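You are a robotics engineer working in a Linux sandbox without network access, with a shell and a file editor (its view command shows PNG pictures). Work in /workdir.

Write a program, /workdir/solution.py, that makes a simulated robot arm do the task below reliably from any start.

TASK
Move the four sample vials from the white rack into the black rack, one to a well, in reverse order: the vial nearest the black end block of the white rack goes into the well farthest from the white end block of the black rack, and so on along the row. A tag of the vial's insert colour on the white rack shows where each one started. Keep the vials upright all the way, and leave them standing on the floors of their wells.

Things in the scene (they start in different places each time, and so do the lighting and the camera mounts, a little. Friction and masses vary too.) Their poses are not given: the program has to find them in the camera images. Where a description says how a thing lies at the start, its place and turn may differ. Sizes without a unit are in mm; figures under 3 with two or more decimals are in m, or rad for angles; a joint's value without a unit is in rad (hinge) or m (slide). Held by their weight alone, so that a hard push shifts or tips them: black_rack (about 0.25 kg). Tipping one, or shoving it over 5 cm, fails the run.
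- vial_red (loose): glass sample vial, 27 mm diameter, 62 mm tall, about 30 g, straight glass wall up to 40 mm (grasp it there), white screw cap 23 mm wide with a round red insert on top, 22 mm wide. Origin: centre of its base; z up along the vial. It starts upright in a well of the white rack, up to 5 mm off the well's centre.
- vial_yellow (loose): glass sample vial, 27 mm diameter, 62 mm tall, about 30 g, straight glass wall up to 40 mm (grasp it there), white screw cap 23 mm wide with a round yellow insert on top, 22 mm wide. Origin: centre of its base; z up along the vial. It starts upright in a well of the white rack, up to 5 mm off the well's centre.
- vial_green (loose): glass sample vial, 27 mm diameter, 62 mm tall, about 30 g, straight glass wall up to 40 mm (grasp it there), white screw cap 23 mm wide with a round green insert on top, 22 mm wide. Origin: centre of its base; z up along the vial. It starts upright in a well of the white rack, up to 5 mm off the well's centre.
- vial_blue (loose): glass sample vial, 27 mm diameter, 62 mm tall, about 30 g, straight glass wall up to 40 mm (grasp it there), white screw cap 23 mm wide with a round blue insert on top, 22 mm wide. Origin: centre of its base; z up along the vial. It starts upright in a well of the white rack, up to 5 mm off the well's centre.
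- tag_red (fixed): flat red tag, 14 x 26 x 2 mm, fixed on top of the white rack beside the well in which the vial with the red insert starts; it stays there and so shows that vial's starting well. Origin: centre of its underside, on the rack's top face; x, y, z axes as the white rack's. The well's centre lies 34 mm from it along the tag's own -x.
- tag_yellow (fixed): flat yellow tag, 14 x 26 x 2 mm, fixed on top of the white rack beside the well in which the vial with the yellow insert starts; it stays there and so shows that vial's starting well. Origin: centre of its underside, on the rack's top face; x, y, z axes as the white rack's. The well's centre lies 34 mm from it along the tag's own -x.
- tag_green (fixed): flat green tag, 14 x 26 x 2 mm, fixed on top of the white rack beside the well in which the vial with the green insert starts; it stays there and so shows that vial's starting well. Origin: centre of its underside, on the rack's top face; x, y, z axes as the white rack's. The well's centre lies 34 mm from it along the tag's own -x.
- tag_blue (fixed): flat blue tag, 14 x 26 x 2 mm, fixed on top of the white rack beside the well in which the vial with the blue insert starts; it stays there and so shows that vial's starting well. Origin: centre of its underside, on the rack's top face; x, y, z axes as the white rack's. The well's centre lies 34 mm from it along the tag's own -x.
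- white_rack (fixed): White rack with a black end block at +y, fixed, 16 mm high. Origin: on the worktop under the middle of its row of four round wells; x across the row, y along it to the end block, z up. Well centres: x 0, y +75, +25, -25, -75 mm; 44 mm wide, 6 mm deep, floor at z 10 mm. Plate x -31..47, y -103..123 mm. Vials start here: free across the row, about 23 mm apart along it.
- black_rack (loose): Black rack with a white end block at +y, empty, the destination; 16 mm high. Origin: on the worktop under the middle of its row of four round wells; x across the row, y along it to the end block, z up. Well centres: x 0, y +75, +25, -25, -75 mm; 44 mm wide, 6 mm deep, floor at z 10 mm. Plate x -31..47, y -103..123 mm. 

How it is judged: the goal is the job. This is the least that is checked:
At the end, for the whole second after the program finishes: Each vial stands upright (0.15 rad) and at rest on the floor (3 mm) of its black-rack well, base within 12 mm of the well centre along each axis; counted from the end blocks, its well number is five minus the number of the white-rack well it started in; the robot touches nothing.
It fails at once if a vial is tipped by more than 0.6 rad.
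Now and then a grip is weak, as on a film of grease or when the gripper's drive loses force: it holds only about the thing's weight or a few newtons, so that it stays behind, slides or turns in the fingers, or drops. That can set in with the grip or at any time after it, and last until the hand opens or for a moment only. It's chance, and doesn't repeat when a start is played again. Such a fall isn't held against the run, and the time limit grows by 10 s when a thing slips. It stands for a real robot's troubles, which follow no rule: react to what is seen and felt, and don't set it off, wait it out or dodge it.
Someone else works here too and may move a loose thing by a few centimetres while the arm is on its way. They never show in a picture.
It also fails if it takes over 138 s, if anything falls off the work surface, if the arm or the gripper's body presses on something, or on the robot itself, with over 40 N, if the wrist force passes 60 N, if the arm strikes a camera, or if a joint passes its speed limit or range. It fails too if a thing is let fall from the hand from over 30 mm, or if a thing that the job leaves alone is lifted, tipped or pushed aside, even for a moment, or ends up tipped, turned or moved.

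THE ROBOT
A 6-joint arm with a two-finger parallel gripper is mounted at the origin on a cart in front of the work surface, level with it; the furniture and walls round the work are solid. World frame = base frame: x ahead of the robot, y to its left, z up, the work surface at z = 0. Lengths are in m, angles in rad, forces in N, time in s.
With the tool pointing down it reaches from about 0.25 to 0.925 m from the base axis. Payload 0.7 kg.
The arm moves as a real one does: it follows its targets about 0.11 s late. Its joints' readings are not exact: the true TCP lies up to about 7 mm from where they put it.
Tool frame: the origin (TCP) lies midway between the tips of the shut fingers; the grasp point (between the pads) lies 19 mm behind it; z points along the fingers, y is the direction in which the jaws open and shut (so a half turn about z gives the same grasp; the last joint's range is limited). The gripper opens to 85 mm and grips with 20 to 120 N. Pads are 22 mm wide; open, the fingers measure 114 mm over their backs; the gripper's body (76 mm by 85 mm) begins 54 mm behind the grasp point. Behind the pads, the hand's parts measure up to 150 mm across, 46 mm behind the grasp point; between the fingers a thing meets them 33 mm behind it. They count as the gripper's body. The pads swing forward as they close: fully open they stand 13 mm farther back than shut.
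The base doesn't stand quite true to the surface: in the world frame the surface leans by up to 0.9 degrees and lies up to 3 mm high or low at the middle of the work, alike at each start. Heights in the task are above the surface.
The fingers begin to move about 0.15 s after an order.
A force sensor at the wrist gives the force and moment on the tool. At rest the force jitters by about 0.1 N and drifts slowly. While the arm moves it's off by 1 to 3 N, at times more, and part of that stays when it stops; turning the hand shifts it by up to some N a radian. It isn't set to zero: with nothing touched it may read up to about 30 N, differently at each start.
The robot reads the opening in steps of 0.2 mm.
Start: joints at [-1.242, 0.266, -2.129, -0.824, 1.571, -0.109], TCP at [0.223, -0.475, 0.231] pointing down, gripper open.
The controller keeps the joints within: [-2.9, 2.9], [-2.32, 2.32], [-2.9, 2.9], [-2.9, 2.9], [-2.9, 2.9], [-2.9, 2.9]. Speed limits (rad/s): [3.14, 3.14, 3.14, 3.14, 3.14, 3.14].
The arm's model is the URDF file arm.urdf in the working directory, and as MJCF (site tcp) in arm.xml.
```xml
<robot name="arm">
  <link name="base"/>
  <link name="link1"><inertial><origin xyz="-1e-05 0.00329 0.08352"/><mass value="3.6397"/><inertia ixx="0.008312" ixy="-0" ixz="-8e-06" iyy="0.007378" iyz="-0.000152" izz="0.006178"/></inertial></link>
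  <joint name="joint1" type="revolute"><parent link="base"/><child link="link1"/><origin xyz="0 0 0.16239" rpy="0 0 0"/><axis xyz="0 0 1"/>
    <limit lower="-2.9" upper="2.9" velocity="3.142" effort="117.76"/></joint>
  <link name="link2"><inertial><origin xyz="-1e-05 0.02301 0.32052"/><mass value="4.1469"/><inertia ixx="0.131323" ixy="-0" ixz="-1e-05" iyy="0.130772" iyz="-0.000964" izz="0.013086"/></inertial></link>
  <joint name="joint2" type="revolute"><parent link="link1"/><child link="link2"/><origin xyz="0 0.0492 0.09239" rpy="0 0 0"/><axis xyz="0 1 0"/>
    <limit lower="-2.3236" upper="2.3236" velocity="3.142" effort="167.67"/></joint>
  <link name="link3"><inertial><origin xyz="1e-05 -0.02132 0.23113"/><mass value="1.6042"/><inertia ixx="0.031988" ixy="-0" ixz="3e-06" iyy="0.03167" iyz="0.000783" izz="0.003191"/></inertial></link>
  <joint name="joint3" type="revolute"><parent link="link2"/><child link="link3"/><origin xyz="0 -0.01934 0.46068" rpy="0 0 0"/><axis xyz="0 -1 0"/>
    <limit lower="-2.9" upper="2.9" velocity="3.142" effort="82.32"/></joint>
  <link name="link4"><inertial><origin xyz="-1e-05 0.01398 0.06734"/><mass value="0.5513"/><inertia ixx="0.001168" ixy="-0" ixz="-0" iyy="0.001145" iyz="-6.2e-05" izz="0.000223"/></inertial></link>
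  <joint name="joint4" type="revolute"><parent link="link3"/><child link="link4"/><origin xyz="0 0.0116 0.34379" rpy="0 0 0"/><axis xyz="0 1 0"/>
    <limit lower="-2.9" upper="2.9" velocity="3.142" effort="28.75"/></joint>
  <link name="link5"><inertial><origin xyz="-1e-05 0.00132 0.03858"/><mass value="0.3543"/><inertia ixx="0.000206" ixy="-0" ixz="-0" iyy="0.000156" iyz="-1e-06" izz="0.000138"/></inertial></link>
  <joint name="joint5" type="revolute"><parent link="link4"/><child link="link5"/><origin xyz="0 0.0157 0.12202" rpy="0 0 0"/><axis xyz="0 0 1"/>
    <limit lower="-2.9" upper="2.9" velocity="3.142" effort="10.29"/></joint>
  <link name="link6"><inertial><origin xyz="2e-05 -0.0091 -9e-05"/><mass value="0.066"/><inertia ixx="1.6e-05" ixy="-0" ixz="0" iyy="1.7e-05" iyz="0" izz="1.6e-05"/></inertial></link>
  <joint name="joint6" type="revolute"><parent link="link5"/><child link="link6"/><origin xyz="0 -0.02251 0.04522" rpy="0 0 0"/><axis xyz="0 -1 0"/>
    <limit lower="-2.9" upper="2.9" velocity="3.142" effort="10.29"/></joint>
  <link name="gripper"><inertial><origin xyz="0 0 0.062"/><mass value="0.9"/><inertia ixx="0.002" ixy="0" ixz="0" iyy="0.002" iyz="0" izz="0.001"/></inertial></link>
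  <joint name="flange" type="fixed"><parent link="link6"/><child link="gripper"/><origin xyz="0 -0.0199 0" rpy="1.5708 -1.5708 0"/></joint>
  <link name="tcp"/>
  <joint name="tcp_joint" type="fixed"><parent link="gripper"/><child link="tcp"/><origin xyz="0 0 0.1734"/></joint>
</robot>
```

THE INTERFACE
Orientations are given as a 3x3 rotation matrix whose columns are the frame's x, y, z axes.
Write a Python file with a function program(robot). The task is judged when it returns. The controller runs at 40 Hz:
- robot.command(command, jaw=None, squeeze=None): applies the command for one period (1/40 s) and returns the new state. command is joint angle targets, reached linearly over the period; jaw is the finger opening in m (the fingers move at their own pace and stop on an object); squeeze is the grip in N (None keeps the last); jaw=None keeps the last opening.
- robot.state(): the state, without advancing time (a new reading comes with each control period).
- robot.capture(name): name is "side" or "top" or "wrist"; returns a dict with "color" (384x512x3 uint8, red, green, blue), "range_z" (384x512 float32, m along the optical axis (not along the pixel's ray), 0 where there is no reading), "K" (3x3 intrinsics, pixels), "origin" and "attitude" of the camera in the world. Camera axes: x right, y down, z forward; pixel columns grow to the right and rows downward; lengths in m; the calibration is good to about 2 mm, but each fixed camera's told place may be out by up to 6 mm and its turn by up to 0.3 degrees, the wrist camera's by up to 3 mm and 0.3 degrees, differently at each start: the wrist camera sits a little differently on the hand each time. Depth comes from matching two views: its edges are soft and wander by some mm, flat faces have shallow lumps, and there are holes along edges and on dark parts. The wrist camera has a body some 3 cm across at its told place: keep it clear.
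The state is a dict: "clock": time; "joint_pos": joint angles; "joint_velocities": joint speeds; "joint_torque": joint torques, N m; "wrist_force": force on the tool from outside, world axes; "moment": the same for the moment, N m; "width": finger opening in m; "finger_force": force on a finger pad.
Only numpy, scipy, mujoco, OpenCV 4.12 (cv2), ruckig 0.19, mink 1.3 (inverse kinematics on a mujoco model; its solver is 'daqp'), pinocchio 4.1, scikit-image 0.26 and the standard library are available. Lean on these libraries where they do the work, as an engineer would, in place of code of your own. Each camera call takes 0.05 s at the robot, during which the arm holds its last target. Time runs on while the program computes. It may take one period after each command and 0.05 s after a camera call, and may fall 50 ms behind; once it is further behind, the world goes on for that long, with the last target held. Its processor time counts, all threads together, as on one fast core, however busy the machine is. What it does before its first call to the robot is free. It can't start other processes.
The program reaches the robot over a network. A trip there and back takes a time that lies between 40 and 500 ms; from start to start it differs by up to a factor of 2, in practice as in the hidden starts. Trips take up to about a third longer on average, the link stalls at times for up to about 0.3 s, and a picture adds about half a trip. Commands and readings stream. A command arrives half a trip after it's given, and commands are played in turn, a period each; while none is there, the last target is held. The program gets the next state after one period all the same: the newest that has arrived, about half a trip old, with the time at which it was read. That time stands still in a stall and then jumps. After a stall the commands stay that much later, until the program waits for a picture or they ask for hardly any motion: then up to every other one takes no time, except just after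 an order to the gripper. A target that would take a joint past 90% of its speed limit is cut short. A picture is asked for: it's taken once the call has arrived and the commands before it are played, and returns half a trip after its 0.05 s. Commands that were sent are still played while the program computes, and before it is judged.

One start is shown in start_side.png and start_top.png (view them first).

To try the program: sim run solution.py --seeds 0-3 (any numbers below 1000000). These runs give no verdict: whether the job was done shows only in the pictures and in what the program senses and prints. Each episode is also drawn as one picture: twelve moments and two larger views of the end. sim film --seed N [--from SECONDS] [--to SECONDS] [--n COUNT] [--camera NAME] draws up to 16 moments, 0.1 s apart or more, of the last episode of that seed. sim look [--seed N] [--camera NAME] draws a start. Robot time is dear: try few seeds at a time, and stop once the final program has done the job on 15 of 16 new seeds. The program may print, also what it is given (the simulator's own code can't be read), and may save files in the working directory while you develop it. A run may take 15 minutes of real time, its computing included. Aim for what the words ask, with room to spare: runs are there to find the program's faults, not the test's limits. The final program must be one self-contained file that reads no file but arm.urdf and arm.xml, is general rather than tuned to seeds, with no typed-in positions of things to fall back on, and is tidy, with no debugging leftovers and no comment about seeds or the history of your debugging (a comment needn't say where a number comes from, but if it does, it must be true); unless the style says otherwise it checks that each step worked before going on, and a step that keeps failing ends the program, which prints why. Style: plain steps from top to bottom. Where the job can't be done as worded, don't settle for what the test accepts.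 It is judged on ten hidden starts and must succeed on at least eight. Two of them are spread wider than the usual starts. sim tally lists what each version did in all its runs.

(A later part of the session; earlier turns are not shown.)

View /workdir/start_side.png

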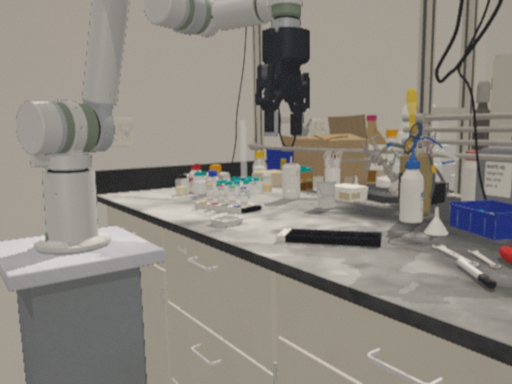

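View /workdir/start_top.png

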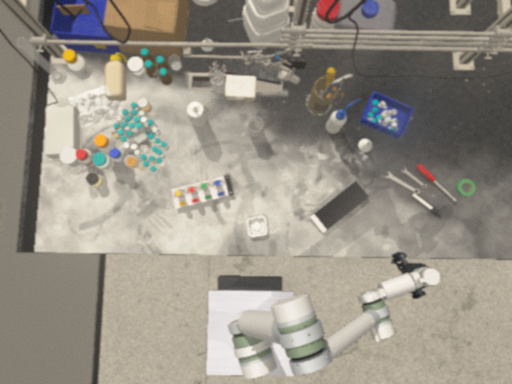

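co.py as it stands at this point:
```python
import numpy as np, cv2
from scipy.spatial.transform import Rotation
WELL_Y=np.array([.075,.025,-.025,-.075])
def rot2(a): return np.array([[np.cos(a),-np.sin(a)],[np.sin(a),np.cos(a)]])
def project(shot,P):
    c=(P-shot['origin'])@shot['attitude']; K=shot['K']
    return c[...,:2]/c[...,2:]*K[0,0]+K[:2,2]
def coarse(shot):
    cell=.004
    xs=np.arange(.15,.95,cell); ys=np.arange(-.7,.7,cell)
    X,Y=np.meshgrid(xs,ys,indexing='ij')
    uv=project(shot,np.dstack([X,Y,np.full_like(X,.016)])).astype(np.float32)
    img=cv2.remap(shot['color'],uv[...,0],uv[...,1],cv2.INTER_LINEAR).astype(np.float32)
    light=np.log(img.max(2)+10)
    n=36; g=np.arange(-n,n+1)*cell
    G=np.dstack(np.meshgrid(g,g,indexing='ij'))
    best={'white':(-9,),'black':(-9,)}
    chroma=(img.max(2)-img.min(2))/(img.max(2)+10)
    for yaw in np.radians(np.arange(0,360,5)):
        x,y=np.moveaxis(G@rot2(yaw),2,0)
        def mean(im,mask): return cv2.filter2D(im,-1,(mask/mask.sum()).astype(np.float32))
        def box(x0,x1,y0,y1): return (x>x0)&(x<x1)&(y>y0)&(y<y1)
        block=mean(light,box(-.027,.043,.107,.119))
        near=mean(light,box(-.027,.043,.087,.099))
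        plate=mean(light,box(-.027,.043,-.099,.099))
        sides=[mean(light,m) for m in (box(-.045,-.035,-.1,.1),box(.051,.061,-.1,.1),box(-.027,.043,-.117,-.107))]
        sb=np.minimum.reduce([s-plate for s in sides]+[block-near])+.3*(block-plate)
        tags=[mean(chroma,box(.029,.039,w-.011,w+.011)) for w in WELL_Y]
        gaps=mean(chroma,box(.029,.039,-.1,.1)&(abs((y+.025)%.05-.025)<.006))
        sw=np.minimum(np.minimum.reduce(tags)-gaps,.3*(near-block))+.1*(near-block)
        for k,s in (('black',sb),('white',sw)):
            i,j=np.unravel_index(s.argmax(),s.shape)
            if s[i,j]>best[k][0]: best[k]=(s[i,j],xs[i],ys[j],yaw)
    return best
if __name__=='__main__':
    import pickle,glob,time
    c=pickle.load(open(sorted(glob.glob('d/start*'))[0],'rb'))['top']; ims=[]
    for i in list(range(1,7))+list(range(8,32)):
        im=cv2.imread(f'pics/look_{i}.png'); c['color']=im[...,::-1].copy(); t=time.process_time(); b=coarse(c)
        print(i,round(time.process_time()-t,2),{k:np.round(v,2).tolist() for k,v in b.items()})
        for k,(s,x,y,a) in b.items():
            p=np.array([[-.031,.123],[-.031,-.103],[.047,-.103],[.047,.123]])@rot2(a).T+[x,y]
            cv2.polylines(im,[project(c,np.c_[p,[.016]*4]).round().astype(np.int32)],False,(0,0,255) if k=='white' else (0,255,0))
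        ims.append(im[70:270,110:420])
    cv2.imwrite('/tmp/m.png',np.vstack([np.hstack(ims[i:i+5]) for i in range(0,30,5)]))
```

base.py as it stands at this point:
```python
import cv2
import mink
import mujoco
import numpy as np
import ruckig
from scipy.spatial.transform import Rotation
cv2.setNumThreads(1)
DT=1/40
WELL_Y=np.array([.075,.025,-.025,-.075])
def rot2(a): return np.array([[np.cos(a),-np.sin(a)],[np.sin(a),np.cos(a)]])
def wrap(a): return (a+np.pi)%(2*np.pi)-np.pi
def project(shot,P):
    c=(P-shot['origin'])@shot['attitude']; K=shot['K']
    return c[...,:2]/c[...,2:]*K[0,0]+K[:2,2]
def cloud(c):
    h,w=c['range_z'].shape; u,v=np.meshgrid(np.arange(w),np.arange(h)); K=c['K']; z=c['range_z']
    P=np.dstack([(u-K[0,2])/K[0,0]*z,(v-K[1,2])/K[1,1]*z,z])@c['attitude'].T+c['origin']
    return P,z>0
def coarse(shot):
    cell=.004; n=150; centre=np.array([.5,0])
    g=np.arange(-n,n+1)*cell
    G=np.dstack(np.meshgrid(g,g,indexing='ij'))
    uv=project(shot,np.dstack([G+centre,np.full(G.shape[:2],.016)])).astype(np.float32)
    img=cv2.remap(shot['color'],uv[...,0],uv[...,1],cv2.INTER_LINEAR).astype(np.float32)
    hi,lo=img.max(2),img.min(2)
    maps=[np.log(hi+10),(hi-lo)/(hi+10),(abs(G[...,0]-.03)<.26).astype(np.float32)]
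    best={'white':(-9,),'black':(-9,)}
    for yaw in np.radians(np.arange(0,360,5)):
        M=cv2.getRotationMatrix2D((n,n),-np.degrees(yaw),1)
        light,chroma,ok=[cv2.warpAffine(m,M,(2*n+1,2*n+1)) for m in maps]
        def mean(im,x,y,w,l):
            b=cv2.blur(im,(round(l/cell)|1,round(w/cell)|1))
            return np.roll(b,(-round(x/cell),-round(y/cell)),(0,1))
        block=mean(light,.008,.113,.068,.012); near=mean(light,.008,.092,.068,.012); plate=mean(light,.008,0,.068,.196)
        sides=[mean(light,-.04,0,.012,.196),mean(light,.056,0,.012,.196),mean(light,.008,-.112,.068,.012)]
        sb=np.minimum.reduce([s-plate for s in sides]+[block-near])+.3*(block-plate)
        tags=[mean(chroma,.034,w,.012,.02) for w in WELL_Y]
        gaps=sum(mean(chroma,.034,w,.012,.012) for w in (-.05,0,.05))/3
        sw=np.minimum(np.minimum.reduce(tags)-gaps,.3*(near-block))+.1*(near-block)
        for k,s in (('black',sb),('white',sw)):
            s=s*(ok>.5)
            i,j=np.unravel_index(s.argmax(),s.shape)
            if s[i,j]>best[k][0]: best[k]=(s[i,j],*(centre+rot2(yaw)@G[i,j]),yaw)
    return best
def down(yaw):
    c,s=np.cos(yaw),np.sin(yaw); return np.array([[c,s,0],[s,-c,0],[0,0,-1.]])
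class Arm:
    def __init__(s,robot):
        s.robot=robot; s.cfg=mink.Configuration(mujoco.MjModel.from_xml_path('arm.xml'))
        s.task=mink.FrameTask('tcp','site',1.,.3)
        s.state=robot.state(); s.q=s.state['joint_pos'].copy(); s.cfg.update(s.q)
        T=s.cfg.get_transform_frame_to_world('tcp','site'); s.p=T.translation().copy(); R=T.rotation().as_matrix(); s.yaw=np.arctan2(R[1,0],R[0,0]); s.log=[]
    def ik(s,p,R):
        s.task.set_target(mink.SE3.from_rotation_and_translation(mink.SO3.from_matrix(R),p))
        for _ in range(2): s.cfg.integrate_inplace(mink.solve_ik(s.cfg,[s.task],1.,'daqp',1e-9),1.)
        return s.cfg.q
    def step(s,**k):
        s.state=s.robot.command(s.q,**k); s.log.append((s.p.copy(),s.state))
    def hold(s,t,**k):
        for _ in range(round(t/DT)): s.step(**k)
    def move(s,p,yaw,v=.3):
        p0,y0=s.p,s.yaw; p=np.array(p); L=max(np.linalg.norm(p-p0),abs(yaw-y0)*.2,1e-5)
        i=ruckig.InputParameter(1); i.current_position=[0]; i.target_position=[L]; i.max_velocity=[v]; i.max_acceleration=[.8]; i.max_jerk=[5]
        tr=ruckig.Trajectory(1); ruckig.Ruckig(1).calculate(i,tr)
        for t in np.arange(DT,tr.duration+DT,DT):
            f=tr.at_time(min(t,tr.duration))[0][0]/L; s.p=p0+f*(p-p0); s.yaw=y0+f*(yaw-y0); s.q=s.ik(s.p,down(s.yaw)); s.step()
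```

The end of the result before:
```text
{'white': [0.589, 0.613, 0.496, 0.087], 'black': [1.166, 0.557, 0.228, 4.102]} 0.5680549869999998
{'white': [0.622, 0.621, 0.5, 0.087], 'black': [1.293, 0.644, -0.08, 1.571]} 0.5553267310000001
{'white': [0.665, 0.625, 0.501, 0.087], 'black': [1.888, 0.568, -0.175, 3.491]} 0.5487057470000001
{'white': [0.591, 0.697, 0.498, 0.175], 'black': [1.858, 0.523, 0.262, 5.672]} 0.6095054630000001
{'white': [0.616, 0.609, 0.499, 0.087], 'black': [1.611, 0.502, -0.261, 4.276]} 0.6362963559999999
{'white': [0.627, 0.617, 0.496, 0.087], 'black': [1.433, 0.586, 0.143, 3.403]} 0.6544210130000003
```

```bash
cd /workdir; sed -i 's/cv2.warpAffine(m,M,(2\*n+1,2\*n+1))/cv2.warpAffine(m,M,(2*n+1,2*n+1),borderMode=cv2.BORDER_REPLICATE)/; s/(abs(G\[...,0\]-.03)<.26)/((abs(G[...,0]-.04)<.26)\&(np.hypot(G[...,0],G[...,1])<.52))/; s/n=150/n=160/; s/+.1\*(near-block)/+.1*np.minimum(near-block,1)/' base.py; cat base.py probe_tail.py > probe.py; python -c "
from base import *
import pickle,glob,time
for f in sorted(glob.glob('d/start*')):
    c=pickle.load(open(f,'rb'))['top'];t=time.process_time();print({k:np.round(v,3).tolist() for k,v in coarse(c).items()},time.process_time()-t)
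c=pickle.load(open(sorted(glob.glob('d/start*'))[0],'rb'))['top']
for i in range(8,32):
    c['color']=cv2.imread(f'pics/look_{i}.png')[...,::-1].copy();print(i,{k:np.round(v,2).tolist() for k,v in coarse(c).items()})
"
```

```text
{'white': [0.376, 0.523, -0.287, 0.524], 'black': [1.165, 0.557, 0.228, 4.102]} 0.6724871349999999
{'white': [0.391, 0.619, 0.199, 3.229], 'black': [1.293, 0.644, -0.08, 1.571]} 0.7415024829999997
{'white': [0.369, 0.584, 0.159, 3.665], 'black': [1.888, 0.568, -0.175, 3.491]} 0.7620040709999998
{'white': [0.386, 0.456, -0.319, 2.88], 'black': [1.858, 0.523, 0.262, 5.672]} 0.7006442449999999
{'white': [0.415, 0.52, 0.317, 3.665], 'black': [1.611, 0.502, -0.261, 4.276]} 0.5819889250000001
{'white': [0.386, 0.536, -0.226, 4.974], 'black': [1.433, 0.586, 0.143, 3.403]} 0.5927426979999995
8 {'white': [0.29, 0.52, 0.15, 5.5], 'black': [1.08, 0.57, -0.24, 5.24]}
9 {'white': [0.42, 0.55, -0.1, 4.54], 'black': [1.46, 0.59, 0.23, 2.01]}
10 {'white': [0.38, 0.49, 0.18, 1.83], 'black': [1.45, 0.55, -0.31, 5.5]}
11 {'white': [0.39, 0.55, -0.14, 1.75], 'black': [1.38, 0.59, 0.12, 2.62]}
12 {'white': [0.32, 0.58, 0.18, 4.1], 'black': [1.28, 0.49, -0.21, 2.18]}
13 {'white': [0.37, 0.43, 0.1, 3.32], 'black': [1.68, 0.38, -0.11, 3.93]}
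14 {'white': [0.37, 0.5, -0.24, 4.19], 'black': [1.52, 0.54, 0.25, 3.84]}
15 {'white': [0.33, 0.49, -0.29, 4.8], 'black': [1.16, 0.54, 0.35, 3.14]}
16 {'white': [0.41, 0.54, -0.08, 2.27], 'black': [1.73, 0.6, 0.23, 1.4]}
17 {'white': [0.27, 0.51, 0.29, 3.4], 'black': [0.76, 0.65, -0.26, 5.32]}
18 {'white': [0.38, 0.45, -0.33, 5.32], 'black': [1.61, 0.46, 0.25, 2.18]}
19 {'white': [0.29, 0.5, 0.07, 5.5], 'black': [1.17, 0.44, -0.24, 0.7]}
20 {'white': [0.42, 0.6, -0.19, 3.67], 'black': [1.72, 0.56, 0.22, 0.44]}
21 {'white': [0.4, 0.54, -0.27, 3.58], 'black': [1.18, 0.52, 0.14, 0.26]}
22 {'white': [0.34, 0.46, -0.25, 0.17], 'black': [1.55, 0.39, 0.32, 3.05]}
23 {'white': [0.31, 0.48, 0.15, 3.67], 'black': [1.22, 0.45, -0.07, 3.84]}
24 {'white': [0.37, 0.52, -0.13, 0.96], 'black': [1.52, 0.53, 0.16, 2.09]}
25 {'white': [0.31, 0.51, 0.18, 3.84], 'black': [1.64, 0.47, -0.04, 4.45]}
26 {'white': [0.29, 0.48, -0.17, 0.0], 'black': [1.56, 0.41, 0.24, 0.52]}
27 {'white': [0.3, 0.47, 0.26, 5.41], 'black': [1.17, 0.43, -0.32, 1.75]}
28 {'white': [0.33, 0.52, 0.12, 1.31], 'black': [1.19, 0.51, -0.14, 4.19]}
29 {'white': [0.43, 0.51, -0.21, 5.15], 'black': [1.78, 0.5, 0.13, 4.36]}
30 {'white': [0.37, 0.48, 0.37, 3.32], 'black': [1.31, 0.41, -0.14, 2.88]}
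31 {'white': [0.41, 0.56, 0.19, 4.8], 'black': [1.53, 0.53, -0.34, 5.5]}
```

```bash
cd /workdir; sim run probe.py --seeds 20-20; sim run probe.py --seeds 15-15;  cat > v2.py <<'E'
import pickle,glob,sys
from base import *
for n,f in enumerate(sorted(glob.glob('d/p2*'))):
    shots,log,b=pickle.load(open(f,'rb')); ims=[];hs=[]
    for c in shots[1:]:
        P,ok=cloud(c); hm=cv2.applyColorMap(np.clip((P[...,2]+.01)/.09*255,0,255).astype(np.uint8),cv2.COLORMAP_TURBO); hm[~ok]=0
        im=c['color'][...,::-1].copy(); cv2.putText(im,c['name'],(5,20),0,.6,(0,0,255)); ims.append(im); hs.append(hm)
        print(c['name'],c['p'].round(4),c['state']['width'],c['state']['finger_force'],c['state']['wrist_force'].round(2))
    for t,I in (('c',ims),('h',hs)): cv2.imwrite(f'/tmp/{t}{n}.png',np.vstack([np.hstack(I[i:i+3]) for i in range(0,12,3)]))
E
python v2.py
```

```text
seed 20: ran (25.56 s, 0.42 s of it while the program computed)
  peaks (forces smoothed over 0.04 s; joint_speed as a share of its limit): {'wrist_N': 8.55, 'joint_speed': 0.3}; upsets: ['black_rack was moved 26 mm at 3.4 s']
  printed:
    {'white': (np.float32(0.29215568), np.float64(0.4663639059524253), np.float64(-0.2699418699965285), np.float64(0.17453292519943295)), 'black': (np.float32(1.5776267), np.float64(0.39793655552657275), np.float64(0.30204478691448994), np.float64(3.0543261909900767))} 0.7917
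    [ 0.4772376  -0.3454572   0.07080216] [ 0.47938752 -0.34380245] 574
seed 20 drawn, picture: /workdir/pics/film_7_20.png
1 run
seed 15: ran (24.86 s, 0.84 s of it while the program computed)
  peaks (forces smoothed over 0.04 s; joint_speed as a share of its limit): {'wrist_N': 7.46, 'joint_speed': 0.23}
  printed:
    {'white': (np.float32(0.2710707), np.float64(0.5076331605991659), np.float64(0.2960637344547072), np.float64(3.4033920413889427)), 'black': (np.float32(0.76927763), np.float64(0.6511012785287256), np.float64(-0.2506639256594065), np.float64(5.323254218582705))} 0.9417
    [0.48955113 0.36767711 0.08004844] [0.48822173 0.36850817] 613
seed 15 drawn, picture: /workdir/pics/film_8_15.png
1 run
black_look [0.3856 0.2529 0.18  ] 0.085409 0.0 [ 14.9  -13.53   3.22]
black_hover0 [0.3914 0.2273 0.11  ] 0.085409 0.0 [ 14.8  -13.48   3.31]
black_hover3 [0.4045 0.3768 0.11  ] 0.085409 0.0 [ 14.64 -13.66   3.34]
white_look [ 0.4656 -0.2193  0.18  ] 0.085409 0.0 [16.72 -3.01  3.22]
white_hover0 [ 0.4533 -0.1961  0.11  ] 0.085409 0.0 [16.34 -2.95  3.53]
white_hover3 [ 0.4794 -0.3438  0.11  ] 0.085409 0.0 [16.36 -2.88  2.9 ]
pre [ 0.4772 -0.3455  0.0858] 0.055081 0.0 [16.95 -2.79  3.15]
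low [ 0.4772 -0.3455  0.0268] 0.055081 0.0 [16.52 -3.05  3.27]
grip [ 0.4772 -0.3455  0.0268] 0.025422 30.66631087276619 [16.52 -3.04  4.42]
lift [ 0.4772 -0.3455  0.1068] 0.025422 30.535233888658695 [16.85 -2.98  3.1 ]
set [ 0.4772 -0.3455  0.0251] 0.025422 31.40817029052414 [15.44 -2.13 11.58]
end [ 0.4772 -0.3455  0.1068] 0.055081 0.0 [16.87 -3.13  2.84]
black_look [ 0.6311 -0.2744  0.18  ] 0.085409 0.0 [-6.42 -4.12  6.5 ]
black_hover0 [ 0.7125 -0.2076  0.11  ] 0.085409 0.0 [-6.5  -4.24  6.63]
black_hover3 [ 0.5897 -0.2937  0.11  ] 0.085409 0.0 [-6.3  -4.23  6.48]
white_look [0.5128 0.2457 0.18  ] 0.085409 0.0 [-5.69 -6.69  6.64]
white_hover0 [0.527  0.2236 0.11  ] 0.085409 0.0 [-5.28 -6.73  6.65]
white_hover3 [0.4882 0.3685 0.11  ] 0.085409 0.0 [-5.57 -7.04  6.59]
pre [0.4896 0.3677 0.095 ] 0.055081 0.0 [-5.7  -6.54  6.44]
low [0.4896 0.3677 0.036 ] 0.055081 0.0 [-5.49 -6.68  6.71]
grip [0.4896 0.3677 0.036 ] 0.026537 2.742859411519021 [-5.22 -6.86  6.58]
lift [0.4896 0.3677 0.116 ] 0.025422 34.86408628290519 [-5.69 -6.53  6.36]
set [0.4896 0.3677 0.0364] 0.025422 35.681335392873734 [-6.65 -7.67 14.08]
end [0.4896 0.3677 0.116 ] 0.055081 0.0 [-5.43 -6.73  6.77]
```

View /tmp/c0.png

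View /tmp/h0.png

View /tmp/c1.png

View /tmp/h1.png

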